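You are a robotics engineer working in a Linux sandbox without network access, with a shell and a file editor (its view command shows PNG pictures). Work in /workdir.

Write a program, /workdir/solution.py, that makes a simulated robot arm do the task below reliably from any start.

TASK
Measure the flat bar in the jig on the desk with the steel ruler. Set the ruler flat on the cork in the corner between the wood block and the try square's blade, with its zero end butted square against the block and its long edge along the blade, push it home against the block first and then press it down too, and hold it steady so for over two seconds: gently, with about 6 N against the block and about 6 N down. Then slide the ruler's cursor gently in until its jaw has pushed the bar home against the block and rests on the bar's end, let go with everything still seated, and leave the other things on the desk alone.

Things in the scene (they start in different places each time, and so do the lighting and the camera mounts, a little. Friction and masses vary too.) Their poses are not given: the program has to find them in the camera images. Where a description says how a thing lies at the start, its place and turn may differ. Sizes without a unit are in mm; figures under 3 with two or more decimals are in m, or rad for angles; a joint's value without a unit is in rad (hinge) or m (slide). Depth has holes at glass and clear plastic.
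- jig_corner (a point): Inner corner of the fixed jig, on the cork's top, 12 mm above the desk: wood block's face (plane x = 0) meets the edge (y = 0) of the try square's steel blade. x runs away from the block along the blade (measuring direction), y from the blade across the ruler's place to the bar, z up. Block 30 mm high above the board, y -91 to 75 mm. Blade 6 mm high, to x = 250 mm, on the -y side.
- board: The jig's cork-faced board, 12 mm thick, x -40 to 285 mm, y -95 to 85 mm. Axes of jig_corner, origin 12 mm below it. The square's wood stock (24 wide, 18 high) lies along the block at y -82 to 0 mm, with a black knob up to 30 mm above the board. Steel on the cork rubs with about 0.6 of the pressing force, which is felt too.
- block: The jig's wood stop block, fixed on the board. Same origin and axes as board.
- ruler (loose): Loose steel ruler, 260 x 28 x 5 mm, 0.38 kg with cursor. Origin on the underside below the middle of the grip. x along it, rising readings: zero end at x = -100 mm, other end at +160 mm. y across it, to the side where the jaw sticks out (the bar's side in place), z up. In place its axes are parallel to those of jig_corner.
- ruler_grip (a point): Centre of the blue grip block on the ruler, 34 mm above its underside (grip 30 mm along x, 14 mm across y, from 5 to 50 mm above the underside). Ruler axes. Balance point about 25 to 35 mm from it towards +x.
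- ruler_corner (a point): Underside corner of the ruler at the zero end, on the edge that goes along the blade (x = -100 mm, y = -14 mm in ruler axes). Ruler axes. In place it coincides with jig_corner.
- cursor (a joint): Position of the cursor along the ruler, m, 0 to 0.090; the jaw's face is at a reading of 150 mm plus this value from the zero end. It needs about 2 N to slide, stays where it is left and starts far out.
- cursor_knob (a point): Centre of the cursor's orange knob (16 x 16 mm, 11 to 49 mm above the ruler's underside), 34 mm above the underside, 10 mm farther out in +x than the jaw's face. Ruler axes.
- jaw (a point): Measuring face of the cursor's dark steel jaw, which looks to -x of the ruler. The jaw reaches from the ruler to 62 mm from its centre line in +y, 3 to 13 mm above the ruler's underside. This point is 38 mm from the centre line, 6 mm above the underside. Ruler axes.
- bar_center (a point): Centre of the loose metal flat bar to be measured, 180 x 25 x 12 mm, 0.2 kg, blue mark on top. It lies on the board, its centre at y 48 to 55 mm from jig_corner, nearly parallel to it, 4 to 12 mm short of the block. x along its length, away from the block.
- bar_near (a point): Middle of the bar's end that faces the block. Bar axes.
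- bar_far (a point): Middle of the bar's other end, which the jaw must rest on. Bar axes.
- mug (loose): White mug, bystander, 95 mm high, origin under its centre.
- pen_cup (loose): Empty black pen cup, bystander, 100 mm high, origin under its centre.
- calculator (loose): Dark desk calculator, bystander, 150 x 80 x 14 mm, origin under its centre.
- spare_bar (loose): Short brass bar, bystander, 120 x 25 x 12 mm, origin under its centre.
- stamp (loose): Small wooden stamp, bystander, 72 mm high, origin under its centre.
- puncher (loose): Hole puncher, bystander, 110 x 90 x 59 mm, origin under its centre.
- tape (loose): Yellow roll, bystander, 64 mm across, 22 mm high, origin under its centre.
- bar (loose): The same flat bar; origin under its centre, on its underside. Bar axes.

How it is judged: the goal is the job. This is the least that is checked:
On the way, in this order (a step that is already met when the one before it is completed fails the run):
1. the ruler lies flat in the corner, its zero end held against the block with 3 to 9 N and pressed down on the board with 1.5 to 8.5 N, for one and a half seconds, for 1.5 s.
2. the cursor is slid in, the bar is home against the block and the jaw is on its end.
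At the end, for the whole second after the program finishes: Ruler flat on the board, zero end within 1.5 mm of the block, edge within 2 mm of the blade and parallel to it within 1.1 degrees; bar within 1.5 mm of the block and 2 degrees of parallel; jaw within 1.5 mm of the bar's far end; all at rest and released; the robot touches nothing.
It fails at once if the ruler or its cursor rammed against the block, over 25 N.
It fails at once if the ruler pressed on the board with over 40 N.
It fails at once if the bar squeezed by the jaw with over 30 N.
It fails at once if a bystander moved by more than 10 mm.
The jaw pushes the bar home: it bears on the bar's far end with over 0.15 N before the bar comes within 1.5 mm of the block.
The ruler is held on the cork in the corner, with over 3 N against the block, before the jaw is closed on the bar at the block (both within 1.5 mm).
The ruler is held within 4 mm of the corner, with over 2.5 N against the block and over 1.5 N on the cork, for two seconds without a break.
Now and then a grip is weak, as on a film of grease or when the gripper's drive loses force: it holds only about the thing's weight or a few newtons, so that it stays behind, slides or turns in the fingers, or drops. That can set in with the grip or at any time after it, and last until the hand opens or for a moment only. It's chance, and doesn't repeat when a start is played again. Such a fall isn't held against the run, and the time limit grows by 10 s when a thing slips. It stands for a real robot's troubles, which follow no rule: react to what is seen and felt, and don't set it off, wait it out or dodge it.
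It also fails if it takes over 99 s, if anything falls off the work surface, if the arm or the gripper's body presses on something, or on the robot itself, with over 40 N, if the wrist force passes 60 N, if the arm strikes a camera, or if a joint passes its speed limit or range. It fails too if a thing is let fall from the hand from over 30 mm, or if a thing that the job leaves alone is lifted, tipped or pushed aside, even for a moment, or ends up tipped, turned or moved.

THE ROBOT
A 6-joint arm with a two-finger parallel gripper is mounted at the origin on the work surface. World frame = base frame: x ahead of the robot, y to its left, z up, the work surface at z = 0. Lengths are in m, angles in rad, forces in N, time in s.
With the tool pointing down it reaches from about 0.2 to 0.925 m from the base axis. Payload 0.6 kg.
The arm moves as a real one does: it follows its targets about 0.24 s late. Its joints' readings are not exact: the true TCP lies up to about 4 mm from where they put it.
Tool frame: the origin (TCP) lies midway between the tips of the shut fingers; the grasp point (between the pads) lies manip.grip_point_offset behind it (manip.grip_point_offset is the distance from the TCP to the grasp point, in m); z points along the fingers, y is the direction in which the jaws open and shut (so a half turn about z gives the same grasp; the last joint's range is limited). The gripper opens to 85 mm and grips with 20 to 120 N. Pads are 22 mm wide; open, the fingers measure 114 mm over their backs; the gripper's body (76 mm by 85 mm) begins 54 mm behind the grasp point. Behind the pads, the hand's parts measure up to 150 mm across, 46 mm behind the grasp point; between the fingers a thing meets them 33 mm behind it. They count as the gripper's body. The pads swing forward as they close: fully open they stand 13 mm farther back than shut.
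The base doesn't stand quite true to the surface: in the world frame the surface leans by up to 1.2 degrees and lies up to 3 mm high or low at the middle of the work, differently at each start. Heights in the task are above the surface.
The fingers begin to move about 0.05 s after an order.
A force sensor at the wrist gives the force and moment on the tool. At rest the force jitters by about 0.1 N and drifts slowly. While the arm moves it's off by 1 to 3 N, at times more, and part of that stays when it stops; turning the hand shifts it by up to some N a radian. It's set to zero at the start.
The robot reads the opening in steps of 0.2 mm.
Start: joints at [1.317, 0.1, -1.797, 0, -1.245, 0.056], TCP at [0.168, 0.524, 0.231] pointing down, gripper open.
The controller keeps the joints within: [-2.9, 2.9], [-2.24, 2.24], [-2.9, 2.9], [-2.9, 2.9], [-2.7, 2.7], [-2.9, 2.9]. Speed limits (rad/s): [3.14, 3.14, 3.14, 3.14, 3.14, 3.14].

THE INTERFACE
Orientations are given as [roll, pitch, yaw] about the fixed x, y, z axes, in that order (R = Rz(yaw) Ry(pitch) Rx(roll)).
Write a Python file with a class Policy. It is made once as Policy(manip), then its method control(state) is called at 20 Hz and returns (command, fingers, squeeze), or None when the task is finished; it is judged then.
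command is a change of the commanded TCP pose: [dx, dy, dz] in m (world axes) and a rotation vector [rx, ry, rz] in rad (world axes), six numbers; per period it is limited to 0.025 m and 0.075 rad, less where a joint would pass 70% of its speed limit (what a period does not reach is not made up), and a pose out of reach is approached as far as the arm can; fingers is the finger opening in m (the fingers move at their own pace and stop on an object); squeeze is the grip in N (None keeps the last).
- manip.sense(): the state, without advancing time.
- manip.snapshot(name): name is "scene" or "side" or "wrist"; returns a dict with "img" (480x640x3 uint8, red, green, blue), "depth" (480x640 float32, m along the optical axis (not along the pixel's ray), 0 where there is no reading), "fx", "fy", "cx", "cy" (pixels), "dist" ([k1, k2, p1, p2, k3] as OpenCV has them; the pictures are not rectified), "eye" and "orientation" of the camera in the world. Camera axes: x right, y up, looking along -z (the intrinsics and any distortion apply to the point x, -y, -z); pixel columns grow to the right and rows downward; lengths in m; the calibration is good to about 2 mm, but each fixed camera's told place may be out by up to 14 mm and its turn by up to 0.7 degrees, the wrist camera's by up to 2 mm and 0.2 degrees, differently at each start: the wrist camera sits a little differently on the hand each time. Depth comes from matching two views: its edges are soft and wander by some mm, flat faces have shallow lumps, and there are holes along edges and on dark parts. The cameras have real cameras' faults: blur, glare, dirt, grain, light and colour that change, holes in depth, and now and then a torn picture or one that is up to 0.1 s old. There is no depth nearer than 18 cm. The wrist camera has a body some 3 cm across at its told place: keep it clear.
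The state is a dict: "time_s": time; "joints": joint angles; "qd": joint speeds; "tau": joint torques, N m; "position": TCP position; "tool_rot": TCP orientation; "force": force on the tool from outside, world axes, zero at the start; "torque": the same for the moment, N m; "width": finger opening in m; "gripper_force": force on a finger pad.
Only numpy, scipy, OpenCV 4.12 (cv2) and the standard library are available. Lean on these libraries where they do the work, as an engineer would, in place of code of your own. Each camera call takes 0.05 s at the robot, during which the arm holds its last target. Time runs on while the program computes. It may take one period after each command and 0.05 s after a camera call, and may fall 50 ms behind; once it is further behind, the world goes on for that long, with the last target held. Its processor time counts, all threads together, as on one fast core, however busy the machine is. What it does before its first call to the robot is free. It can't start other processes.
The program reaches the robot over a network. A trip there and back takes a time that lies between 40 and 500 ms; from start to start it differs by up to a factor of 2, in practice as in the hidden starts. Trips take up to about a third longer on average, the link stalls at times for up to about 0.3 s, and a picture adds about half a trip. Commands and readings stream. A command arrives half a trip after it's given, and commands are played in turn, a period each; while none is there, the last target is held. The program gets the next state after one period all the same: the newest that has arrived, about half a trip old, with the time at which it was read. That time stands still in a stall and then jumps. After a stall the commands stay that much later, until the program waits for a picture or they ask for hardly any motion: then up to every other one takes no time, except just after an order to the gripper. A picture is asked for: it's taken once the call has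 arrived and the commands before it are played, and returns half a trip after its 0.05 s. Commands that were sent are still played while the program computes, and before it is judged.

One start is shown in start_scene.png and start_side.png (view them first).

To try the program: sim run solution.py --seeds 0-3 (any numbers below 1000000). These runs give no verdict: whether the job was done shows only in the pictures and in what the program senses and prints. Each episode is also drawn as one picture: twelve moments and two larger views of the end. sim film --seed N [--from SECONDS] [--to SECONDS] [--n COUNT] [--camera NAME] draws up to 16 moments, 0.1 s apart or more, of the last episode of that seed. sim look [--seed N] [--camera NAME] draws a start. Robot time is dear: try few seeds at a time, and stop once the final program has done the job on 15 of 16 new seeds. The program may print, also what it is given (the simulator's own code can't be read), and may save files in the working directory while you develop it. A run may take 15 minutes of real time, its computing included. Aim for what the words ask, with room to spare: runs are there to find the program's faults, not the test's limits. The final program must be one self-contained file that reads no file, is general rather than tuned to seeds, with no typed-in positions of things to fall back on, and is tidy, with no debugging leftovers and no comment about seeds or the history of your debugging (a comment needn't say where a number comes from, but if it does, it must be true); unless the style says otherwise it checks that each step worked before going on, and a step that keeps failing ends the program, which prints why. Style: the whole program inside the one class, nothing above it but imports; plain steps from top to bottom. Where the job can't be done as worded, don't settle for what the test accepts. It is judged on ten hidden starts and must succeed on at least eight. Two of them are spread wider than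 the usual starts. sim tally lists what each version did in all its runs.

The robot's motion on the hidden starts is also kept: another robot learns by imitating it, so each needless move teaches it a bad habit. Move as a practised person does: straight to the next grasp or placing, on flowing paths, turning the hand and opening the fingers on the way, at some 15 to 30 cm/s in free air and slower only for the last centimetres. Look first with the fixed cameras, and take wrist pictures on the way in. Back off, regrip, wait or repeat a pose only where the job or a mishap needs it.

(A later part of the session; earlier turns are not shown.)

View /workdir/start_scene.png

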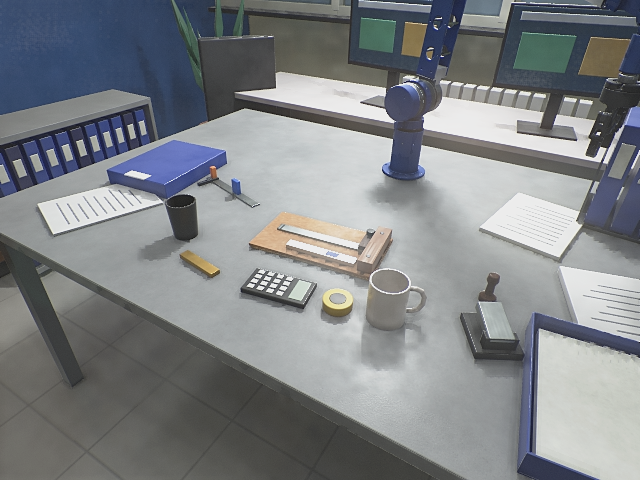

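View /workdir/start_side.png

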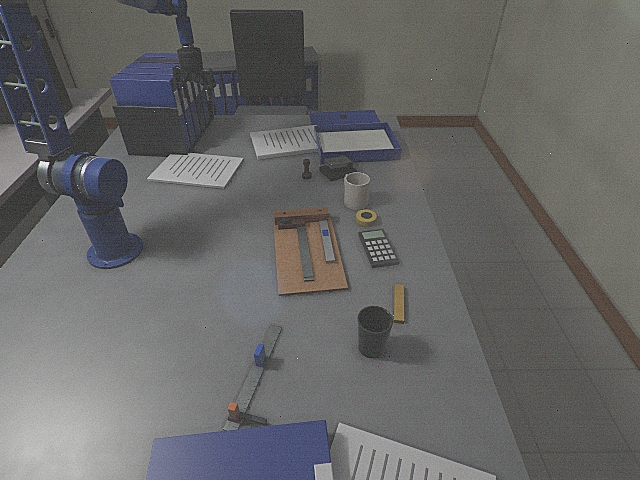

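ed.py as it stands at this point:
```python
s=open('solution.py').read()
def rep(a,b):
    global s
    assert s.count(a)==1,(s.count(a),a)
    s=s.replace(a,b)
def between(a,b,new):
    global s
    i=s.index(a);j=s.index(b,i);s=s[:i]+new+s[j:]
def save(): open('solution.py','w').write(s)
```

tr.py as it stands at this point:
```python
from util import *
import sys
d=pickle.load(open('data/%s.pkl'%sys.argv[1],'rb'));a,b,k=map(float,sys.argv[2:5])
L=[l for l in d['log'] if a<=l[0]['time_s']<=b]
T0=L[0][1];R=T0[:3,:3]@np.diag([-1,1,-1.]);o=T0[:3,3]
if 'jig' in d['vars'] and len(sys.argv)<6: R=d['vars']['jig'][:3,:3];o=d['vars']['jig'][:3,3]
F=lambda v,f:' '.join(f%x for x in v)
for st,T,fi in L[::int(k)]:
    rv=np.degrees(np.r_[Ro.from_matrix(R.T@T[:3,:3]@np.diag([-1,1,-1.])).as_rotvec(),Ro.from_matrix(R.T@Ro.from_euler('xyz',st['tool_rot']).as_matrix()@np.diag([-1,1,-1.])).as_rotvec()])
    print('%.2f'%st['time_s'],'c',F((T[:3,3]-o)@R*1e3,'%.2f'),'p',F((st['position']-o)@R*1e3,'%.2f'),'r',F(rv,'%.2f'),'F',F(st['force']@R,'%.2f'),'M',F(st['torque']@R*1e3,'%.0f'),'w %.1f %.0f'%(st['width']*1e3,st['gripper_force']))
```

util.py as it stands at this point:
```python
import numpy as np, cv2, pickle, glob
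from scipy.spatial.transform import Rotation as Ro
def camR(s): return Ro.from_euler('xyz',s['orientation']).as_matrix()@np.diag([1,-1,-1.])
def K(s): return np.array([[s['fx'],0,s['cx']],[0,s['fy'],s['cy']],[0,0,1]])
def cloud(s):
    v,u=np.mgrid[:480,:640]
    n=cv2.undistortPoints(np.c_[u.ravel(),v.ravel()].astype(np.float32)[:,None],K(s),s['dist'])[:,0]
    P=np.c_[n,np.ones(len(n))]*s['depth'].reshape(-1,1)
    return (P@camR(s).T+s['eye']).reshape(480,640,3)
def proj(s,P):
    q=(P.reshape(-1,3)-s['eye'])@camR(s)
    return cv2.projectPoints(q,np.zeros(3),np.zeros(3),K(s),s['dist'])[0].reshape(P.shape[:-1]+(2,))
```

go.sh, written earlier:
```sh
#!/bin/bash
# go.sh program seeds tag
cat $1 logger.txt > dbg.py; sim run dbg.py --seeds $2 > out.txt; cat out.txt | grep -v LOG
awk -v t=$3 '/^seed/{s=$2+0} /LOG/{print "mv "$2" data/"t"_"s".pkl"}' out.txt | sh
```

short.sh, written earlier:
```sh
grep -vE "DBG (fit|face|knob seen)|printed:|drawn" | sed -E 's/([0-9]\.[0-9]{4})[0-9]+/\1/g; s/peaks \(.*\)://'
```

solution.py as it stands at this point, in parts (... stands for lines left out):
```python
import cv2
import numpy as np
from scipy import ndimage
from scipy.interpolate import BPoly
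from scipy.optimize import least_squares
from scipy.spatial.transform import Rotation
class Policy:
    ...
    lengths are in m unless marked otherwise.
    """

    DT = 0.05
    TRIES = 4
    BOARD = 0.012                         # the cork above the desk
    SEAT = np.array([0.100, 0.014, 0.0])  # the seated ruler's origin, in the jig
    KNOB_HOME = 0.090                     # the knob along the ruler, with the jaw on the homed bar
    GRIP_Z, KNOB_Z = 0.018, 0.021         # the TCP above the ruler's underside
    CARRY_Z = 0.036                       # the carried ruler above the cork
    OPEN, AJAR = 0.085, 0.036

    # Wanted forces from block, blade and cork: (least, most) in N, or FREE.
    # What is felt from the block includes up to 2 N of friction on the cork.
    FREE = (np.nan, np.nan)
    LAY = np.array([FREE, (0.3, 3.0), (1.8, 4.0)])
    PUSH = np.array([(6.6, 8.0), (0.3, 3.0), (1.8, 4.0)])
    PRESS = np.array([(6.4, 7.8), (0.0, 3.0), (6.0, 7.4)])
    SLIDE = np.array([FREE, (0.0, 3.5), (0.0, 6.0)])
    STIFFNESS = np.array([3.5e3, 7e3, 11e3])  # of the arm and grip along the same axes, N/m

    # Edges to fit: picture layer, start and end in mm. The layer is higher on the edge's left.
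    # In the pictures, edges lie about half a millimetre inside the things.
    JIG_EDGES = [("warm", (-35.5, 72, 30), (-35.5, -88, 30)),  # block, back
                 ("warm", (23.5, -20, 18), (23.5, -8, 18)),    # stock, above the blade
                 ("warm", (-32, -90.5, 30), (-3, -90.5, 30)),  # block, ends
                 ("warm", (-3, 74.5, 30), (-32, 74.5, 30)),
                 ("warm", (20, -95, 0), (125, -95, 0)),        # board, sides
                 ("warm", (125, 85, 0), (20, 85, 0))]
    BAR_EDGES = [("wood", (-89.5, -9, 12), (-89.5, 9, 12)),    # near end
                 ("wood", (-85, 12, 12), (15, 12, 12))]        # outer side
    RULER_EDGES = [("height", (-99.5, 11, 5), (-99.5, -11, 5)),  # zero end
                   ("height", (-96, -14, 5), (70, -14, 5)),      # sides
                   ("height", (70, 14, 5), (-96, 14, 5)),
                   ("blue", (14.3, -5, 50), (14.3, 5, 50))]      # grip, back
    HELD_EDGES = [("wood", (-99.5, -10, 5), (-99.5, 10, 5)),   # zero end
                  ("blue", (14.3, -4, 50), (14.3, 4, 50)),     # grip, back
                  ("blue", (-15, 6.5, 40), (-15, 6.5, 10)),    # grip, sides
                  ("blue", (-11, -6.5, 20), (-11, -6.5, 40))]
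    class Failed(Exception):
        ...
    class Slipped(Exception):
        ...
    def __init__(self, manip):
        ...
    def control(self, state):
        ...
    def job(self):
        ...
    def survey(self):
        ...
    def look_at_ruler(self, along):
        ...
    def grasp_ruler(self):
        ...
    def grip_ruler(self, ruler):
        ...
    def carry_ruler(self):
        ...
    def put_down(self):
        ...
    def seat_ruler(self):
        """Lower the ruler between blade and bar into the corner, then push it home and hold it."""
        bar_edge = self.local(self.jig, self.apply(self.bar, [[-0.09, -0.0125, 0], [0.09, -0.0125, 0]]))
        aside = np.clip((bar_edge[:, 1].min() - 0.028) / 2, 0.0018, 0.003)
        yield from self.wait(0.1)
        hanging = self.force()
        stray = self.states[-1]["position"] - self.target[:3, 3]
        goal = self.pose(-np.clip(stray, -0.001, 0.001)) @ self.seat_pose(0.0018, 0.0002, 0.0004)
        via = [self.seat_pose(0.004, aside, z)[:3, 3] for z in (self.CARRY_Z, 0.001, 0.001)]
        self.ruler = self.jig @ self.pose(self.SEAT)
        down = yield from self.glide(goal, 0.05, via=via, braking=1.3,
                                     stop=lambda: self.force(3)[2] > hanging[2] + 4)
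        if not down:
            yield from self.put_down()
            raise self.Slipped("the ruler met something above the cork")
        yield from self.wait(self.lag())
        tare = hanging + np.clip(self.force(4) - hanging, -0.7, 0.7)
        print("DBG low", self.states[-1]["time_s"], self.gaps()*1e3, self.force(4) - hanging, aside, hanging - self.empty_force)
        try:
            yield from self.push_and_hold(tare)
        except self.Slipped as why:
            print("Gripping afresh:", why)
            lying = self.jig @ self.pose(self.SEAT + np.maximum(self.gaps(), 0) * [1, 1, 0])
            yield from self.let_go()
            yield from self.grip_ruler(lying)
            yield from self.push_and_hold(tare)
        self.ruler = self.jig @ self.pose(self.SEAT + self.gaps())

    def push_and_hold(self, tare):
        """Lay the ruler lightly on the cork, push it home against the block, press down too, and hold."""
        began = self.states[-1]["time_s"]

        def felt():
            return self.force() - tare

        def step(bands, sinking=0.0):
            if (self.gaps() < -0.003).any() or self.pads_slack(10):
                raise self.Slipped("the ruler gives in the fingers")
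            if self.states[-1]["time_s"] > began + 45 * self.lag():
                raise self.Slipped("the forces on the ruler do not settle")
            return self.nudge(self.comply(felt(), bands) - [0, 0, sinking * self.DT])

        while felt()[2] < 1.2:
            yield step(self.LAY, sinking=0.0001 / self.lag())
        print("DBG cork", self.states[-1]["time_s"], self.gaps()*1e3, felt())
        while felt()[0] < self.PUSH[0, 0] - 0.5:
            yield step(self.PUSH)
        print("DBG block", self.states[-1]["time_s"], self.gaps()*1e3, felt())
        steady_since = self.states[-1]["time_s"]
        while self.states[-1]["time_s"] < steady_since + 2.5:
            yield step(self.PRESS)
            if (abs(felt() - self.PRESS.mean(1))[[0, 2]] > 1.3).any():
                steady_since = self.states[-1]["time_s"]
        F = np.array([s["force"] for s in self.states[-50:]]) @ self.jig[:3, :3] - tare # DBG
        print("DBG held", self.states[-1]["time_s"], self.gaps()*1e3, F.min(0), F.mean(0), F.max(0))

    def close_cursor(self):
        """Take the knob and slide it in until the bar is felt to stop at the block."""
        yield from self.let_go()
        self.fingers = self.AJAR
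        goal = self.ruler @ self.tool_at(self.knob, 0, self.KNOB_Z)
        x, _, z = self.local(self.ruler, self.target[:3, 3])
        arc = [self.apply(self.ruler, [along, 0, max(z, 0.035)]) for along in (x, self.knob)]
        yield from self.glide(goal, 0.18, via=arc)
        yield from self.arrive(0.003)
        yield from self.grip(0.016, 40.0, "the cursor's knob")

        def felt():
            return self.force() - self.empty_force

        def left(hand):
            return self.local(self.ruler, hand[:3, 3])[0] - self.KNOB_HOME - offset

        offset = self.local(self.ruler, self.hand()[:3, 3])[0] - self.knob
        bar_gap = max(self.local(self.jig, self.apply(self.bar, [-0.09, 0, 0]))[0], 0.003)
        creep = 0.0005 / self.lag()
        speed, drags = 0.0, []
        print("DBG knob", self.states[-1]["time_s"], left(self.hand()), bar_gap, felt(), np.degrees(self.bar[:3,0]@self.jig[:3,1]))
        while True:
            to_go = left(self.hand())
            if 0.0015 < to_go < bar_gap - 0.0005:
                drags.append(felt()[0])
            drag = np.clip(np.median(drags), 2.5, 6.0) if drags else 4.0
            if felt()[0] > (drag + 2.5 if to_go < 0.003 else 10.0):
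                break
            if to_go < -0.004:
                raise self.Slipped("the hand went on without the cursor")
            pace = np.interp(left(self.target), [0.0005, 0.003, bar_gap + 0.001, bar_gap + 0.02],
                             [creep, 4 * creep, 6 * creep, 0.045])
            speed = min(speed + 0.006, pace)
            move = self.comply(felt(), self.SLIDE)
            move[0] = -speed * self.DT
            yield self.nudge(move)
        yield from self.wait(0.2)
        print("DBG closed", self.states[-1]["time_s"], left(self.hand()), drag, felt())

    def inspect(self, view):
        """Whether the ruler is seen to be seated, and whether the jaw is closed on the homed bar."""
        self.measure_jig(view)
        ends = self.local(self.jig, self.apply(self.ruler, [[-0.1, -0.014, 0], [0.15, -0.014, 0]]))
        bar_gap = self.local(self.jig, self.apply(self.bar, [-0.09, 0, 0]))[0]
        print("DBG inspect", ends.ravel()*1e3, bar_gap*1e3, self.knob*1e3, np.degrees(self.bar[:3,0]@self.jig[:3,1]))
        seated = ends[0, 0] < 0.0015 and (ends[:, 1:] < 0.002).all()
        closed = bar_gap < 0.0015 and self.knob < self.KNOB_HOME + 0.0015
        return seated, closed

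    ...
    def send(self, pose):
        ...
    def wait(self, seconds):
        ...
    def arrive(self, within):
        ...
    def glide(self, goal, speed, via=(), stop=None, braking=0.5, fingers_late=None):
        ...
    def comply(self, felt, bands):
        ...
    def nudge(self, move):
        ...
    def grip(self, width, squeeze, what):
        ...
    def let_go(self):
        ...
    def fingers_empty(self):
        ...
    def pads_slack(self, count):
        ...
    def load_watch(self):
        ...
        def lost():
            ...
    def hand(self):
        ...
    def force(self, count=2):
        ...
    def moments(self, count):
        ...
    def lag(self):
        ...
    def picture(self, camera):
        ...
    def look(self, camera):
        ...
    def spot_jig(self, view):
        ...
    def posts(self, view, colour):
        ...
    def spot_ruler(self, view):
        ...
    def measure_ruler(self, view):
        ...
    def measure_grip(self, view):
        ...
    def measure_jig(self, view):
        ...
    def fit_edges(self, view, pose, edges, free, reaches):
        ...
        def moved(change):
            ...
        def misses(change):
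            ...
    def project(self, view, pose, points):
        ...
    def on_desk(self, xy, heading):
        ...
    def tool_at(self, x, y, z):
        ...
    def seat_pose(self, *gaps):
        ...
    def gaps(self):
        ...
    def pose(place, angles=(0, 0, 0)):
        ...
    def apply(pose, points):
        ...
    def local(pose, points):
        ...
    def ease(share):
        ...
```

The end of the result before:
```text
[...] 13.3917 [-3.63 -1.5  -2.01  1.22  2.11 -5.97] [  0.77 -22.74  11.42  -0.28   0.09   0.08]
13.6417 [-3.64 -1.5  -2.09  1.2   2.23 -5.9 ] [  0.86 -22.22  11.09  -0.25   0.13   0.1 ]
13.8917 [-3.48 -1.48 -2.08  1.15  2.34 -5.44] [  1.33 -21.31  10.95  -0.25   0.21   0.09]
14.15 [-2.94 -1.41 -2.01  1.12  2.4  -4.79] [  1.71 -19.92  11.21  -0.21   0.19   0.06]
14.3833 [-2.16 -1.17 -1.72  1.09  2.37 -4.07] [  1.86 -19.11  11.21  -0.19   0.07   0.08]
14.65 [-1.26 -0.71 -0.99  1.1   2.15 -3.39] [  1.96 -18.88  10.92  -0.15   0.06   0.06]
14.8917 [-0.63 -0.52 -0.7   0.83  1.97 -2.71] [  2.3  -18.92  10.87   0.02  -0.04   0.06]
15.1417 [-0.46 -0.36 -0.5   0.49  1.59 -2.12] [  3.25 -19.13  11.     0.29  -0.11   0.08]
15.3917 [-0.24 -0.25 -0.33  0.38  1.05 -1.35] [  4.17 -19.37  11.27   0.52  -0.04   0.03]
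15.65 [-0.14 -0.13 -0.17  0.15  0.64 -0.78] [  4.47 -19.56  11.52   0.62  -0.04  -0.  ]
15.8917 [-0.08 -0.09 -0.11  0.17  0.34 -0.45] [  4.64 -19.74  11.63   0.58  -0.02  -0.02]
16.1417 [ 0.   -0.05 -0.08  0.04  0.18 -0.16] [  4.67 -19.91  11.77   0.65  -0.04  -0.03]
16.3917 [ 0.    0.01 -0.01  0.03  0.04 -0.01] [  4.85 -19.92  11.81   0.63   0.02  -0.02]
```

```bash
cd /workdir; python3 - <<'E'
from ed import *
between('    LAY = ','    SLIDE','''    LAY = np.array([(1.5, 4.5), (0.3, 2.5), (1.3, 3.9)])
    PUSH = np.array([(6.3, 7.9), (0.3, 2.5), (1.0, 6.5)])
    PRESS = np.array([(6.1, 7.5), (0.0, 3.0), (6.2, 7.6)])
''')
rep("includes up to 2 N of friction on the cork","includes a little friction on the cork")
rep("self.seat_pose(0.0018, 0.0002, 0.0004)","self.seat_pose(0.0009, 0.0002, 0.0004)")
rep("(-35.5, 72, 30), (-35.5, -88, 30)","(-35.8, 72, 30), (-35.8, -88, 30)")
rep("def step(bands, sinking=0.0)","def step(bands)")
rep(" - [0, 0, sinking * self.DT]","")
rep("step(self.LAY, sinking=0.0001 / self.lag())","step(self.LAY)")
rep("while felt()[2] < 1.2:","while felt()[2] < self.LAY[2, 0]:")
save()
E
./go.sh solution.py 4-5 d | sh short.sh;  python3 tr.py d_4 11 18 4 | sed 's/ r .* F/ F/'; echo; python3 tr.py d_5 12 18 4 | sed 's/ r .* F/ F/'
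```

```text
seed 4: ran (31.3 s, 0.33 s of it while the program computed)
   {'wrist_N': 9.09, 'joint_speed': 0.28}
    DBG grip [ 0.08 -0.16 -0.02] 0.2060 225
    DBG low 11.55 [0.47 0.2  0.49] [-0.19 -0.    0.02] 0.003 [-0.04 -0.05 -3.71]
    DBG cork 13.2 [-0.71 -0.25  0.05] [0.48 0.18 1.46]
    DBG block 14.05 [-1.06 -0.26  0.05] [ 5.83 -0.31  4.4 ]
    DBG held 20.65 [-1.06 -0.29  0.01] [ 7.18 -0.28  6.89] [7.35 0.32 7.19] [7.55 0.55 7.98]
    DBG knob 22.7917 0.0383 0.0085 [-1.18  0.14  3.86] -1.2826
    DBG closed 28.1917 0.0002 3.1786 [6.35 1.15 5.71]
    DBG inspect [ -0.53   0.21  -0.08 249.47   0.2   -0.08] 0.3409 90.2438 -0.6370
    Done: the ruler is seated and its jaw rests on the bar.
seed 5: ran (52.6 s, 0.53 s of it while the program computed)
   {'wrist_N': 9.35, 'joint_speed': 0.27}
    DBG grip [ 0.26  0.54 -0.  ] 0.1379 165
    DBG low 12.325 [0.51 0.23 0.48] [-0.04 -0.05  0.08] 0.003 [ 0.09 -0.07 -3.64]
    DBG cork 13.675 [-0.22 -0.22  0.1 ] [0.57 0.13 1.43]
    DBG block 14.6667 [-0.81 -0.21  0.09] [ 5.84 -0.08  4.07]
    DBG held 22.4167 [-0.8  -0.24  0.04] [ 6.8  -0.16  7.08] [7.   0.44 7.32] [7.16 0.69 8.12]
    DBG knob 24.775 0.0388 0.0041 [-0.69  0.97  1.86] -1.6285
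    DBG closed 28.225 0.0008 2.5233 [5.67 1.63 6.29]
    DBG inspect [ -0.15   0.62  -0.08 249.85  -0.2   -0.08] 6.1477 90.1509 -1.4197
    DBG knob 32.0 0.0001 0.0061 [ 0.06 -1.51  6.03] -1.4197
    DBG closed 35.25 -0.0002 4.0 [7.01 1.38 3.52]
    DBG inspect [  0.01   1.63  -0.08 250.    -0.41  -0.08] 6.5622 90.0144 -1.5253
    DBG knob 39.25 1.4452e-05 0.0065 [ 0.16 -1.51  6.45] -1.5253
    DBG closed 42.4 -0.0004 4.0 [7.12 1.45 4.03]
    DBG inspect [ -0.31   1.96  -0.1  249.68  -0.44  -0.1 ] 6.2818 90.0796 -1.5138
    DBG knob 46.1833 7.9627e-05 0.0062 [ 0.06 -1.56  6.03] -1.5138
    DBG closed 49.4 -0.0003 4.0 [7.08 1.1  4.23]
    DBG inspect [ -0.01   2.51  -0.1  249.97  -0.42  -0.1 ] 6.2630 89.8745 -1.4419
    Stopped: the ruler would not seat
2 run
11.00 c 100.48 14.32 19.10 p 102.20 15.69 21.28 F -0.23 0.29 -3.73 M 12 152 11 w 12.8 80
11.20 c 100.44 14.29 19.09 p 101.01 14.86 19.97 F -0.01 0.12 -3.83 M 13 156 10 w 12.8 80
11.40 c 100.44 14.29 19.09 p 100.53 14.48 19.59 F -0.10 0.05 -3.68 M 11 153 -1 w 12.8 80
11.60 c 100.34 14.27 19.07 p 100.44 14.37 19.45 F 0.01 0.08 -3.62 M 8 151 13 w 12.8 80
11.80 c 100.15 14.22 19.01 p 100.42 14.34 19.40 F -0.04 0.04 -3.51 M 7 151 15 w 12.8 80
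12.00 c 99.96 14.17 18.96 p 100.27 14.28 19.34 F -0.02 0.19 -3.59 M 14 148 3 w 12.8 80
12.20 c 99.77 14.12 18.90 p 100.10 14.21 19.28 F -0.07 0.16 -3.52 M 23 139 -2 w 12.8 80
12.40 c 99.57 14.08 18.85 p 99.93 14.14 19.22 F 0.09 0.27 -3.39 M 18 106 6 w 12.8 80
12.60 c 99.38 14.04 18.80 p 99.78 14.10 19.17 F 0.01 0.21 -3.35 M 35 69 8 w 12.8 80
12.80 c 99.19 13.99 18.76 p 99.59 14.02 19.10 F 0.17 0.27 -3.10 M 41 45 14 w 12.8 80
13.00 c 99.01 13.95 18.72 p 99.43 13.97 19.04 F 0.23 0.22 -2.72 M 43 -3 10 w 12.8 80
13.20 c 98.78 13.91 18.69 p 99.29 13.94 19.03 F 0.47 0.33 -2.05 M 64 -52 5 w 12.8 80
13.40 c 98.39 13.86 18.69 p 99.14 13.90 19.01 F 0.78 0.11 -1.51 M 30 -85 -5 w 12.8 80
13.60 c 98.01 13.81 18.69 p 98.96 13.93 19.03 F 2.04 -0.40 -0.45 M -46 -323 -22 w 12.8 80
13.80 c 97.74 13.75 18.69 p 98.94 13.90 19.01 F 3.89 -0.31 0.23 M -40 -604 9 w 12.8 80
13.99 c 97.60 13.69 18.69 p 98.92 13.90 19.01 F 5.56 -0.23 0.79 M -23 -888 12 w 12.8 80
14.20 c 97.57 13.63 18.64 p 98.91 13.93 19.03 F 6.48 -0.15 0.94 M -2 -970 13 w 12.8 80
14.40 c 97.57 13.57 18.59 p 98.91 13.93 19.02 F 6.49 -0.02 0.79 M 10 -997 32 w 12.8 80
14.60 c 97.57 13.52 18.54 p 98.93 13.92 19.03 F 6.57 -0.08 0.83 M 25 -1009 22 w 12.8 80
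14.80 c 97.57 13.46 18.49 p 98.91 13.91 19.02 F 6.65 0.08 0.80 M 12 -1019 42 w 12.8 80
15.00 c 97.57 13.41 18.44 p 98.90 13.91 19.03 F 6.77 -0.01 0.78 M 26 -1025 21 w 12.8 80
15.20 c 97.57 13.35 18.38 p 98.92 13.92 19.01 F 6.94 0.06 0.89 M 25 -1072 34 w 12.8 80
15.40 c 97.57 13.30 18.33 p 98.91 13.91 19.02 F 6.96 0.05 0.71 M 16 -1043 33 w 12.8 80
15.60 c 97.57 13.25 18.28 p 98.93 13.91 19.01 F 6.92 -0.06 0.84 M 38 -1065 35 w 12.8 80
15.80 c 97.57 13.19 18.23 p 98.91 13.91 19.03 F 6.92 0.03 0.73 M 23 -1070 33 w 12.8 80
15.98 c 97.57 13.14 18.18 p 98.92 13.91 19.01 F 7.08 0.02 0.92 M 27 -1106 42 w 12.8 80
16.20 c 97.57 13.08 18.13 p 98.91 13.92 19.01 F 7.30 -0.27 1.01 M -5 -1114 43 w 12.8 80
16.40 c 97.57 13.02 18.09 p 98.91 13.91 19.02 F 7.23 -0.24 1.74 M -31 -1121 31 w 12.8 80
16.60 c 97.57 12.95 18.06 p 98.92 13.90 19.01 F 7.34 -0.41 2.14 M -51 -1130 45 w 12.8 80
16.79 c 97.60 12.89 18.04 p 98.90 13.90 19.00 F 7.34 -0.62 2.57 M -63 -1148 25 w 12.8 81
17.00 c 97.65 12.81 18.04 p 98.91 13.92 19.01 F 7.39 -0.63 3.14 M -52 -1147 28 w 12.8 81
17.20 c 97.70 12.74 18.04 p 98.91 13.91 19.01 F 7.44 -0.73 3.63 M -67 -1148 16 w 12.8 81
17.40 c 97.71 12.67 18.05 p 98.91 13.93 19.00 F 7.39 -0.66 4.38 M -96 -1146 24 w 12.8 81
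17.60 c 97.72 12.59 18.08 p 98.92 13.92 19.00 F 7.57 -0.57 4.72 M -92 -1134 20 w 12.8 81
17.79 c 97.76 12.52 18.11 p 98.91 13.91 19.01 F 7.33 -0.71 5.04 M -94 -1149 19 w 12.8 81
18.00 c 97.76 12.44 18.15 p 98.90 13.91 19.01 F 7.21 -0.63 4.98 M -60 -1118 17 w 12.8 81

12.01 c 100.42 13.34 18.83 p 100.18 13.89 20.01 F 0.06 -0.01 -3.70 M -1 123 12 w 12.8 80
12.22 c 100.42 13.34 18.83 p 99.86 13.56 19.64 F 0.15 0.15 -3.61 M -7 121 18 w 12.8 80
12.42 c 100.29 13.31 18.80 p 99.80 13.50 19.56 F 0.19 0.10 -3.68 M 7 110 14 w 12.8 80
12.62 c 100.11 13.27 18.75 p 99.79 13.46 19.50 F 0.25 0.15 -3.63 M 11 101 -1 w 12.8 80
12.82 c 99.94 13.22 18.70 p 99.68 13.40 19.44 F 0.30 0.07 -3.56 M 4 72 15 w 12.8 80
13.02 c 99.77 13.18 18.65 p 99.54 13.31 19.37 F 0.44 0.10 -3.31 M 22 43 7 w 12.8 80
13.22 c 99.60 13.14 18.61 p 99.39 13.20 19.27 F 0.38 0.07 -3.15 M 21 11 24 w 12.8 80
13.42 c 99.43 13.10 18.57 p 99.25 13.13 19.21 F 0.52 0.13 -2.90 M 39 -27 28 w 12.8 80
13.62 c 99.28 13.06 18.54 p 99.12 13.07 19.20 F 0.68 0.16 -2.36 M 68 -95 31 w 12.8 80
13.82 c 98.91 13.02 18.54 p 98.97 13.07 19.19 F 0.86 -0.04 -1.88 M 18 -109 9 w 12.8 80
14.02 c 98.55 12.97 18.54 p 98.66 13.10 19.19 F 0.89 0.11 -1.82 M 15 -127 2 w 12.8 80
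14.22 c 98.21 12.93 18.54 p 98.51 13.10 19.19 F 2.55 -0.33 -0.89 M -13 -390 23 w 12.8 80
14.43 c 97.98 12.88 18.54 p 98.48 13.10 19.18 F 4.21 -0.07 -0.17 M 17 -677 66 w 12.8 81
14.62 c 97.86 12.83 18.54 p 98.49 13.08 19.18 F 5.87 -0.04 0.39 M 19 -936 67 w 12.8 81
14.82 c 97.83 12.79 18.49 p 98.48 13.09 19.18 F 6.50 -0.05 0.53 M 31 -1000 86 w 12.8 81
15.01 c 97.83 12.74 18.44 p 98.49 13.08 19.18 F 6.60 -0.01 0.86 M 43 -1040 81 w 12.8 81
15.22 c 97.83 12.69 18.39 p 98.48 13.08 19.18 F 6.86 0.06 0.98 M 36 -1049 98 w 12.8 81
15.41 c 97.83 12.66 18.36 p 98.49 13.07 19.17 F 7.01 -0.02 0.87 M 41 -1068 88 w 12.8 81
15.62 c 97.83 12.61 18.31 p 98.48 13.09 19.18 F 6.69 0.00 0.65 M 38 -1070 84 w 12.8 81
15.82 c 97.83 12.57 18.26 p 98.49 13.09 19.17 F 7.04 0.13 0.88 M 58 -1084 85 w 12.8 81
16.02 c 97.83 12.56 18.22 p 98.48 13.08 19.18 F 7.20 0.10 0.78 M 59 -1089 86 w 12.8 81
16.23 c 97.83 12.53 18.17 p 98.47 13.09 19.18 F 7.19 0.10 0.75 M 58 -1095 90 w 12.8 81
16.43 c 97.83 12.52 18.12 p 98.47 13.08 19.20 F 7.20 0.16 0.76 M 63 -1095 84 w 12.8 81
16.62 c 97.83 12.52 18.07 p 98.47 13.09 19.18 F 7.15 -0.03 0.72 M 62 -1099 77 w 12.8 81
16.82 c 97.83 12.47 18.03 p 98.48 13.10 19.19 F 7.23 -0.12 1.58 M 23 -1113 85 w 12.8 81
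17.02 c 97.83 12.42 18.00 p 98.48 13.08 19.17 F 7.30 -0.20 1.66 M 23 -1124 92 w 12.8 81
17.23 c 97.83 12.37 17.96 p 98.47 13.09 19.17 F 7.32 -0.24 1.79 M 6 -1145 99 w 12.8 81
17.43 c 97.83 12.32 17.94 p 98.48 13.08 19.18 F 7.36 -0.22 1.77 M -4 -1125 93 w 12.8 81
17.61 c 97.83 12.26 17.91 p 98.47 13.10 19.19 F 7.49 -0.21 1.83 M -6 -1153 94 w 12.8 81
17.82 c 97.83 12.21 17.88 p 98.48 13.08 19.17 F 7.69 -0.42 1.92 M -19 -1200 73 w 12.8 81
```

```bash
cd /workdir; python3 -c "
from util import *
rows=[]
d=pickle.load(open('data/d_5.pkl','rb'));p=d['pics']
for i in (3,4,-1):
    rows.append(cv2.resize(p[i]['img'][70:330,300:440,::-1],None,fx=4.5,fy=4.5,interpolation=cv2.INTER_CUBIC))
cv2.imwrite('m.png',np.hstack(rows))"; grep -A40 "seed 5" out.txt | grep fit | head -8;  python3 tr.py d_5 22.4 29 4 | sed 's/ r .* F/ F/'
```

View /workdir/m.png

```text
    DBG fit [(0.02, 0.29, 1.0), (0.02, 0.31, 1.0), (-0.02, 0.31, 1.0), (-0.02, 0.14, 1.0)]
    DBG fit [(-0.07, 0.19, 1.0), (0.07, 0.05, 1.0), (-0.98, 0.09, 1.0), (-0.77, 0.12, 1.0)]
    DBG fit [(-0.01, 0.08, 1.0), (0.0, 0.04, 1.0), (0.5, 0.07, 1.0), (0.24, 0.09, 1.0), (0.01, 0.12, 1.0), (-0.01, 0.11, 1.0)]
    DBG fit [(0.08, 0.19, 1.0), (-0.03, 0.22, 1.0)]
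    DBG fit [(3.89, -0.0, 0.0), (-2.57, 0.0, 0.0), (-0.12, 0.3, 1.0), (-0.16, 0.16, 1.0)]
    DBG fit [(0.01, 0.09, 1.0), (0.76, 0.04, 1.0), (0.02, 0.08, 1.0), (0.48, 0.1, 1.0), (0.23, 0.12, 1.0), (0.14, 0.12, 1.0)]
    DBG fit [(-0.18, 0.1, 1.0), (-0.04, 0.34, 1.0)]
    DBG fit [(-3.46, 0.02, 0.0), (-0.63, 0.12, 0.7), (-0.32, 0.3, 1.0), (-0.25, 0.15, 1.0)]
22.42 c 98.22 11.48 18.02 p 98.48 13.05 19.14 F 7.21 0.65 3.60 M 121 -1121 73 w 12.8 81
22.62 c 98.22 11.48 18.02 p 97.88 13.01 19.06 F 0.57 -0.10 0.69 M -3 -42 4 w 17.7 0
22.82 c 100.36 11.93 21.57 p 96.35 12.15 18.74 F 0.16 -0.06 -0.00 M 3 -38 10 w 36.1 0
23.02 c 122.40 12.78 28.19 p 96.51 11.54 19.04 F 0.12 0.11 -0.02 M 13 -27 17 w 36.1 0
23.23 c 157.73 13.24 30.94 p 102.92 11.79 23.33 F -0.36 -0.23 0.30 M -5 -1 5 w 36.1 0
23.43 c 193.67 13.44 30.18 p 126.44 13.03 28.61 F 0.15 0.58 -0.00 M 9 5 4 w 36.1 0
23.62 c 221.66 13.50 25.82 p 158.47 13.75 30.98 F 0.49 -1.23 -0.05 M 11 -9 12 w 36.1 0
23.82 c 228.18 13.49 20.98 p 194.08 14.17 29.98 F 0.12 -0.10 -0.70 M 21 -41 11 w 36.1 0
24.02 c 228.18 13.49 20.90 p 216.87 13.93 25.90 F 0.96 -0.30 0.43 M -6 -51 11 w 36.1 0
24.23 c 228.18 13.49 20.90 p 225.05 13.92 23.17 F 0.21 -0.26 -0.03 M 7 -26 -0 w 36.1 0
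24.41 c 228.18 13.49 20.90 p 226.54 13.78 22.23 F 0.10 -0.01 0.05 M 0 -27 -5 w 36.1 0
24.62 c 228.18 13.49 20.90 p 227.11 13.61 21.74 F 0.15 -0.05 -0.20 M 3 -28 -1 w 17.7 0
24.81 c 227.28 13.49 20.90 p 227.10 14.19 21.87 F -0.53 1.09 1.81 M 164 89 -6 w 15.3 43
25.02 c 221.88 13.50 20.90 p 227.16 14.09 21.89 F -0.87 1.25 1.67 M 219 138 -15 w 15.3 42
25.22 c 213.03 13.51 20.90 p 226.80 14.05 21.86 F 2.54 2.28 4.49 M 427 -419 28 w 15.3 43
25.42 c 205.10 13.51 20.90 p 221.17 14.02 21.83 F 2.08 1.55 5.54 M 349 -416 15 w 15.3 43
25.61 c 199.80 13.52 20.90 p 213.28 13.94 21.79 F 2.09 1.53 5.30 M 355 -408 -5 w 15.3 43
25.82 c 196.29 13.52 20.90 p 205.52 13.88 21.78 F 2.28 1.46 5.27 M 326 -414 -5 w 15.3 43
26.02 c 193.96 13.52 20.90 p 200.13 13.83 21.76 F 2.17 1.71 5.33 M 342 -405 -22 w 15.3 43
26.22 c 192.38 13.52 20.90 p 196.43 13.80 21.74 F 2.01 1.65 5.47 M 334 -395 -7 w 15.3 43
26.42 c 191.17 13.52 20.90 p 193.98 13.75 21.72 F 2.15 1.86 5.05 M 332 -393 5 w 15.3 43
26.62 c 190.26 13.52 20.90 p 192.36 13.76 21.73 F 2.67 1.65 5.33 M 331 -485 12 w 15.3 43
26.82 c 189.60 13.53 20.90 p 191.20 13.75 21.73 F 2.82 1.32 5.50 M 312 -487 4 w 15.3 43
27.02 c 189.13 13.53 20.90 p 190.25 13.74 21.72 F 2.70 1.69 5.50 M 324 -498 -8 w 15.3 43
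27.22 c 188.79 13.53 20.90 p 189.60 13.72 21.70 F 2.63 1.59 5.55 M 326 -495 4 w 15.3 43
27.42 c 188.53 13.53 20.90 p 189.27 13.71 21.70 F 3.46 1.68 5.64 M 324 -607 -11 w 15.3 43
27.62 c 188.26 13.53 20.90 p 189.19 13.71 21.70 F 4.21 1.72 5.96 M 342 -750 -25 w 15.3 43
27.82 c 188.00 13.53 20.91 p 189.17 13.69 21.70 F 4.81 1.43 6.04 M 342 -839 -6 w 15.3 43
28.02 c 187.80 13.53 20.96 p 189.12 13.70 21.70 F 5.43 1.49 6.48 M 341 -943 -30 w 15.3 43
28.23 c 187.80 13.53 20.96 p 189.10 13.71 21.72 F 5.87 1.60 6.35 M 361 -1051 -50 w 15.3 43
28.42 c 187.80 13.53 20.96 p 188.82 13.27 21.38 F 0.46 -0.59 -0.20 M -56 -44 2 w 18.8 0
28.62 c 187.58 13.51 27.67 p 187.11 12.45 20.69 F 0.27 -0.24 0.14 M -6 -34 9 w 36.1 0
28.82 c 182.95 13.45 63.40 p 186.92 12.35 20.90 F 0.23 -0.01 -0.28 M 15 -40 7 w 36.1 0
```

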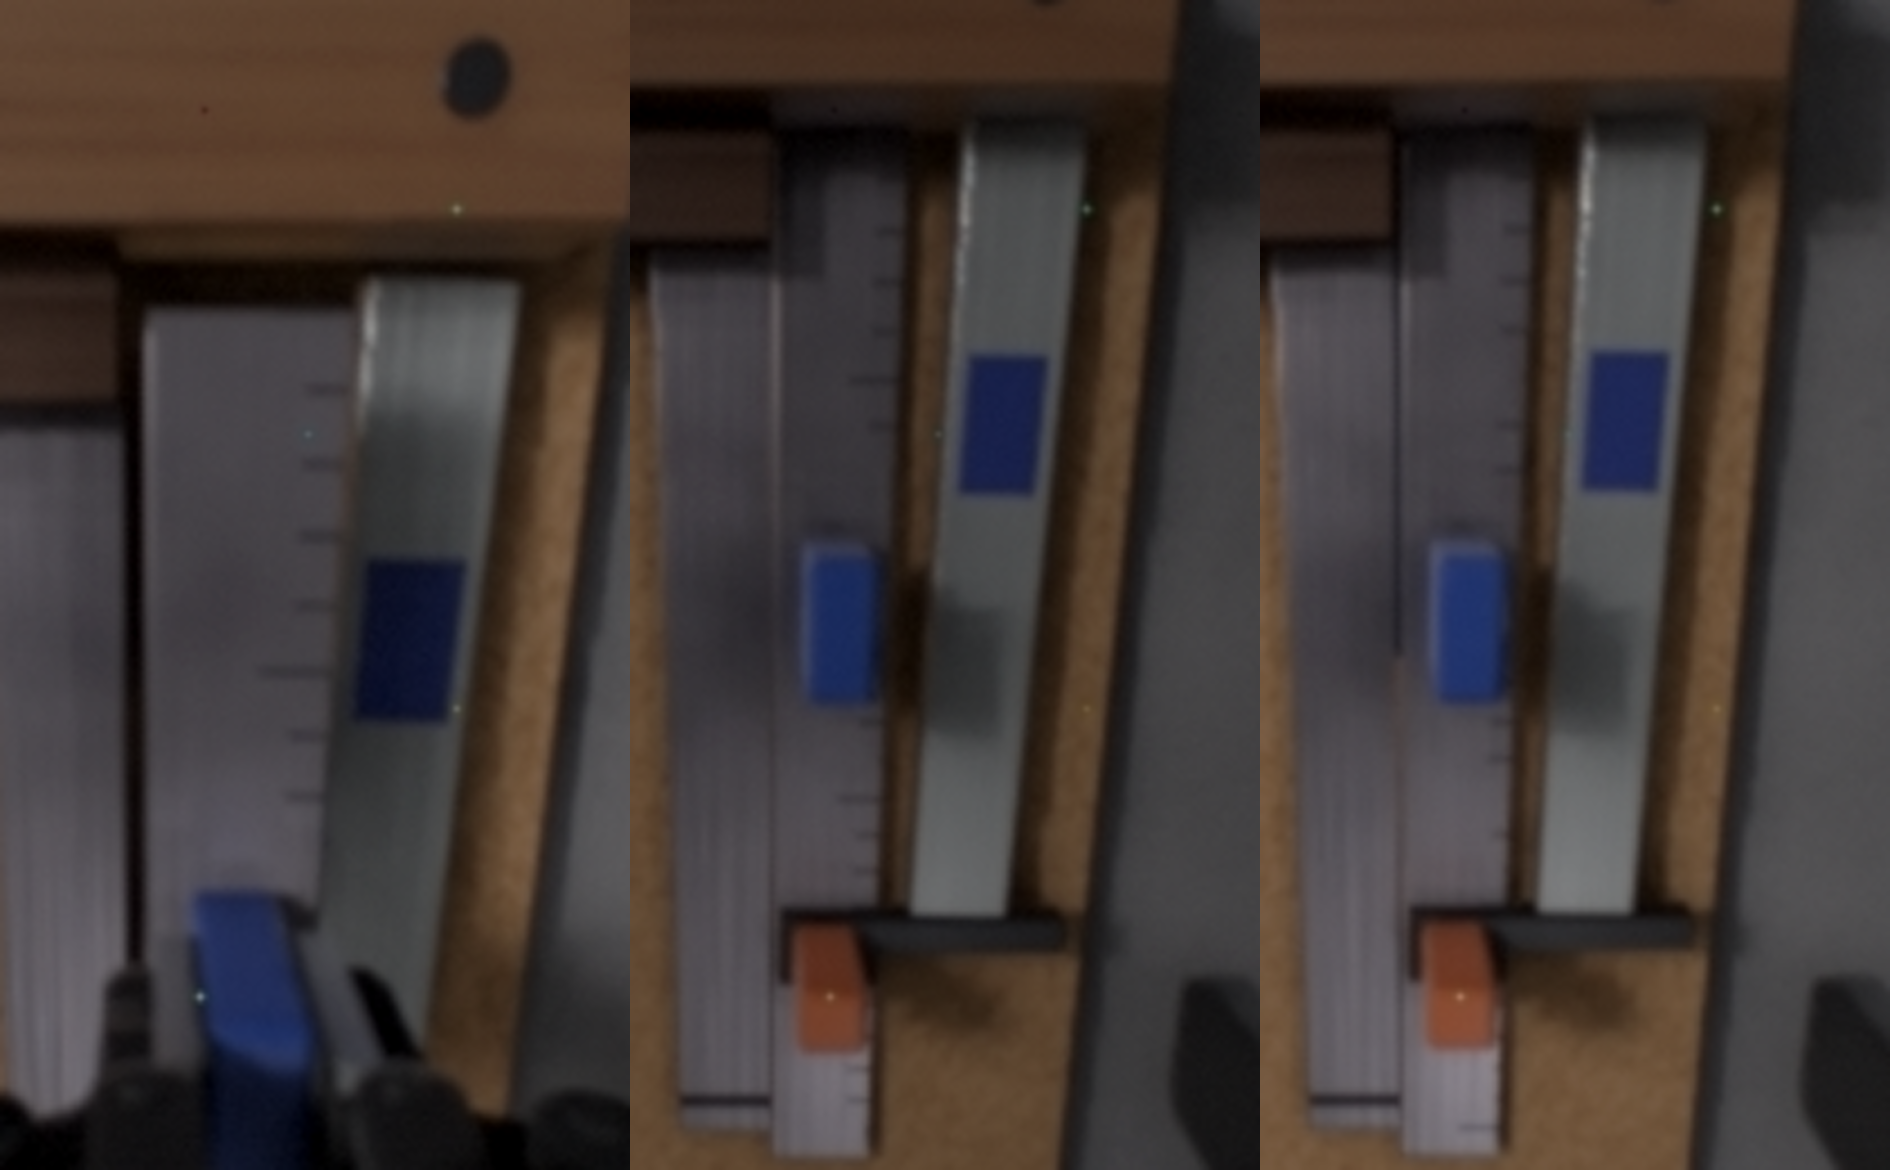

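```bash
cd /workdir; python3 - <<'E'
from ed import *
rep("(-35.8, 72, 30), (-35.8, -88, 30)","(-35.5, 72, 30), (-35.5, -88, 30)")
rep("self.seat_pose(0.0009, 0.0002, 0.0004)","self.seat_pose(0.0006, 0.0001, 0.0004)")
rep("PRESS = np.array([(6.1, 7.5), (0.0, 3.0), (6.2, 7.6)])","PRESS = np.array([(6.0, 7.4), (-2.0, 3.0), (6.1, 7.7)])")
rep("PUSH = np.array([(6.3, 7.9)","PUSH = np.array([(6.0, 7.6)")
between('        ends = self.local(self.jig, self.apply(self.ruler','    # -----','''        zero_end, far_end, jaw = self.local(self.jig, self.apply(
            self.ruler, [[-0.1, -0.014, 0], [0.15, -0.014, 0], [self.knob - 0.01, 0.038, 0]]))
        print("DBG inspect", zero_end*1e3, far_end*1e3, jaw*1e3, np.degrees(self.bar[:3,0]@self.jig[:3,1]))
        seated = zero_end[0] < 0.0014 and max(*zero_end[1:], *far_end[1:]) < 0.0018
        closed = jaw[0] < self.BAR + 0.0014  # the bar lies between jaw and block, so this bounds both gaps
        return seated, closed

''')
rep('''    KNOB_HOME = 0.090                     #''','''    BAR = 0.180                           # the bar's length
    KNOB_HOME = BAR - 0.090               #''')
rep('''        goal = self.ruler @ self.tool_at(self.knob, 0, self.KNOB_Z)
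''','''        goal = self.ruler @ self.tool_at(self.knob, 0, self.KNOB_Z)
        # The bar's push on the jaw would swing the zero end off the blade: the hand leans against that.
        goal[:3, :3] = (self.jig @ self.pose([0, 0, 0], [0, 0, 0.002]) @ self.tool_at(0, 0, 0))[:3, :3]
''')
rep("max(self.local(self.jig, self.apply(self.bar, [-0.09, 0, 0]))[0], 0.003)","np.clip(self.local(self.jig, self.apply(self.bar, [-0.09, 0, 0]))[0], 0.004, 0.012)")
save()
E
./go.sh solution.py 6-11 e | sh short.sh
```

```text
seed 6: ran (32.61 s, 0.33 s of it while the program computed)
   {'wrist_N': 7.86, 'joint_speed': 0.38}
    DBG grip [ 0.38  0.57 -0.36] 0.1656 232
    DBG low 13.0917 [0.27 0.28 0.07] [0.2  0.37 0.43] 0.003 [ 0.06 -0.19 -3.69]
    DBG cork 16.5417 [-0.48 -0.11 -0.04] [4.37 0.38 1.34]
    DBG block 18.7333 [-0.49 -0.11 -0.05] [5.57 0.46 4.54]
    DBG held 22.9917 [-0.5  -0.11 -0.05] [ 6.01 -0.54  5.68] [ 6.13 -0.3   6.06] [6.26 0.03 6.53]
    DBG knob 25.1833 0.0525 0.0063 [-1.07  0.22  0.9 ] -0.7408
    DBG closed 29.3333 0.0004 2.7903 [6.13 0.94 4.54]
    DBG inspect [ 0.05  1.1  -0.12] [250.05   0.84  -0.12] [180.25  52.91  -0.12] -0.4673
    Done: the ruler is seated and its jaw rests on the bar.
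seed 7: ran (28.92 s, 0.27 s of it while the program computed)
   {'wrist_N': 8.56, 'joint_speed': 0.32}
    DBG grip [ 0.09 -0.62 -0.11] -0.0036 283
    DBG low 12.25 [0.38 0.23 0.55] [-0.11  0.18  0.16] 0.003 [ 0.28  0.   -3.91]
    DBG cork 13.65 [-0.47 -0.28  0.03] [1.41 0.66 1.39]
    DBG block 14.25 [-0.51 -0.25  0.05] [ 5.6  -0.19  3.74]
    DBG held 18.35 [-0.5  -0.26  0.03] [ 6.69 -1.33  5.74] [ 6.84 -1.18  6.15] [ 7.1  -0.95  6.34]
    DBG knob 20.5583 0.0329 0.0063 [-0.62  1.16  3.2 ] 0.9016
    DBG closed 25.75 0.0003 2.8650 [5.97 2.08 6.13]
    DBG inspect [ 0.12  0.17 -0.07] [250.12  -0.71  -0.07] [180.42  51.53  -0.07] 0.4357
    Done: the ruler is seated and its jaw rests on the bar.
seed 8: ran (30.88 s, 0.33 s of it while the program computed)
   {'wrist_N': 8.54, 'joint_speed': 0.23}
    DBG grip [ 0.18 -1.24  0.28] -0.0524 279
    DBG low 12.4083 [0.27 0.46 0.65] [0.02 0.03 0.2 ] 0.003 [ 0.46  0.78 -3.83]
    DBG cork 15.0 [-0.53 -0.02 -0.  ] [5.46 0.18 1.37]
    DBG block 16.6 [-0.52 -0.03 -0.01] [5.54 0.12 3.36]
    DBG held 21.3083 [-0.52 -0.01 -0.02] [ 6.25 -1.23  5.52] [ 6.37 -1.02  6.09] [ 6.48 -0.68  6.42]
    DBG knob 23.6083 0.0314 0.0108 [-0.42  0.7   0.21] -0.6424
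    DBG closed 27.6583 0.0003 2.7044 [5.77 3.16 5.15]
    DBG inspect [ 0.19  0.79 -0.08] [250.19   0.55  -0.08] [180.54  52.62  -0.08] -0.1599
    Done: the ruler is seated and its jaw rests on the bar.
seed 9: ran (29.62 s, 0.31 s of it while the program computed)
   {'wrist_N': 8.21, 'joint_speed': 0.26}
    DBG grip [ 0.37  0.62 -0.62] 0.2338 214
    DBG low 12.4083 [0.16 0.21 0.51] [0.02 0.04 0.08] 0.003 [-0.42  0.25 -3.75]
    DBG cork 14.65 [-0.55 -0.15  0.05] [5.36 0.36 1.33]
    DBG block 15.3667 [-0.53 -0.16  0.04] [5.52 0.34 1.93]
    DBG held 20.4583 [-0.54 -0.15  0.02] [ 6.11 -1.85  5.79] [ 6.23 -1.61  6.45] [ 6.36 -1.26  7.09]
    DBG knob 22.7667 0.0254 0.0097 [-0.87 -0.44  0.84] 1.1189
    DBG closed 26.4167 0.0002 2.8629 [5.96 2.28 5.07]
    DBG inspect [-0.38  0.69 -0.12] [249.62   1.13  -0.12] [179.92  53.01  -0.12] 0.4067
    Done: the ruler is seated and its jaw rests on the bar.
seed 10: ran (27.53 s, 0.32 s of it while the program computed)
   {'wrist_N': 9.35, 'joint_speed': 0.36}
    DBG grip [ 0.46 -1.49 -0.33] 0.0720 298
    DBG low 11.6667 [0.1  0.12 0.49] [-0.12  0.11  0.19] 0.003 [-0.04  0.06 -4.03]
    DBG cork 13.325 [-0.46 -0.25  0.04] [3.99 0.24 1.33]
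    DBG block 13.6667 [-0.48 -0.26  0.05] [5.52 0.21 1.8 ]
    DBG held 18.225 [-0.47 -0.27  0.02] [ 6.45 -1.26  6.01] [ 6.6  -1.08  6.19] [ 6.73 -0.95  6.39]
    DBG knob 20.4667 0.0428 0.0081 [-1.25  4.08 -0.81] 0.9991
    DBG closed 24.4667 0.0004 2.9721 [6.15 3.47 6.4 ]
    DBG inspect [ 0.15  0.35 -0.13] [250.15  -0.62  -0.13] [180.23  51.65  -0.13] 0.4959
    Done: the ruler is seated and its jaw rests on the bar.
seed 11: ran (29.22 s, 0.32 s of it while the program computed)
   {'wrist_N': 8.83, 'joint_speed': 0.32}
    DBG grip [ 0.31  0.15 -0.31] 0.0046 251
    DBG low 12.3583 [0.2  0.16 0.54] [-0.03  0.16  0.06] 0.003 [ 0.24 -0.39 -3.67]
    DBG cork 14.5 [-0.65 -0.32  0.02] [4.25 0.21 1.43]
    DBG block 14.9 [-0.67 -0.32  0.01] [5.51 0.24 2.11]
    DBG held 18.65 [-0.66 -0.32 -0.02] [ 6.45 -0.71  5.62] [ 6.62 -0.51  6.11] [ 6.73 -0.3   6.33]
    DBG knob 21.0 0.0317 0.0103 [-0.82 -0.16  4.94] -1.7497
    DBG closed 25.9583 0.0001 2.6348 [6.01 1.26 6.05]
    DBG inspect [-0.07  1.41 -0.08] [249.92  -0.14  -0.08] [179.88  52.29  -0.08] -1.3458
    Done: the ruler is seated and its jaw rests on the bar.
6 run
```

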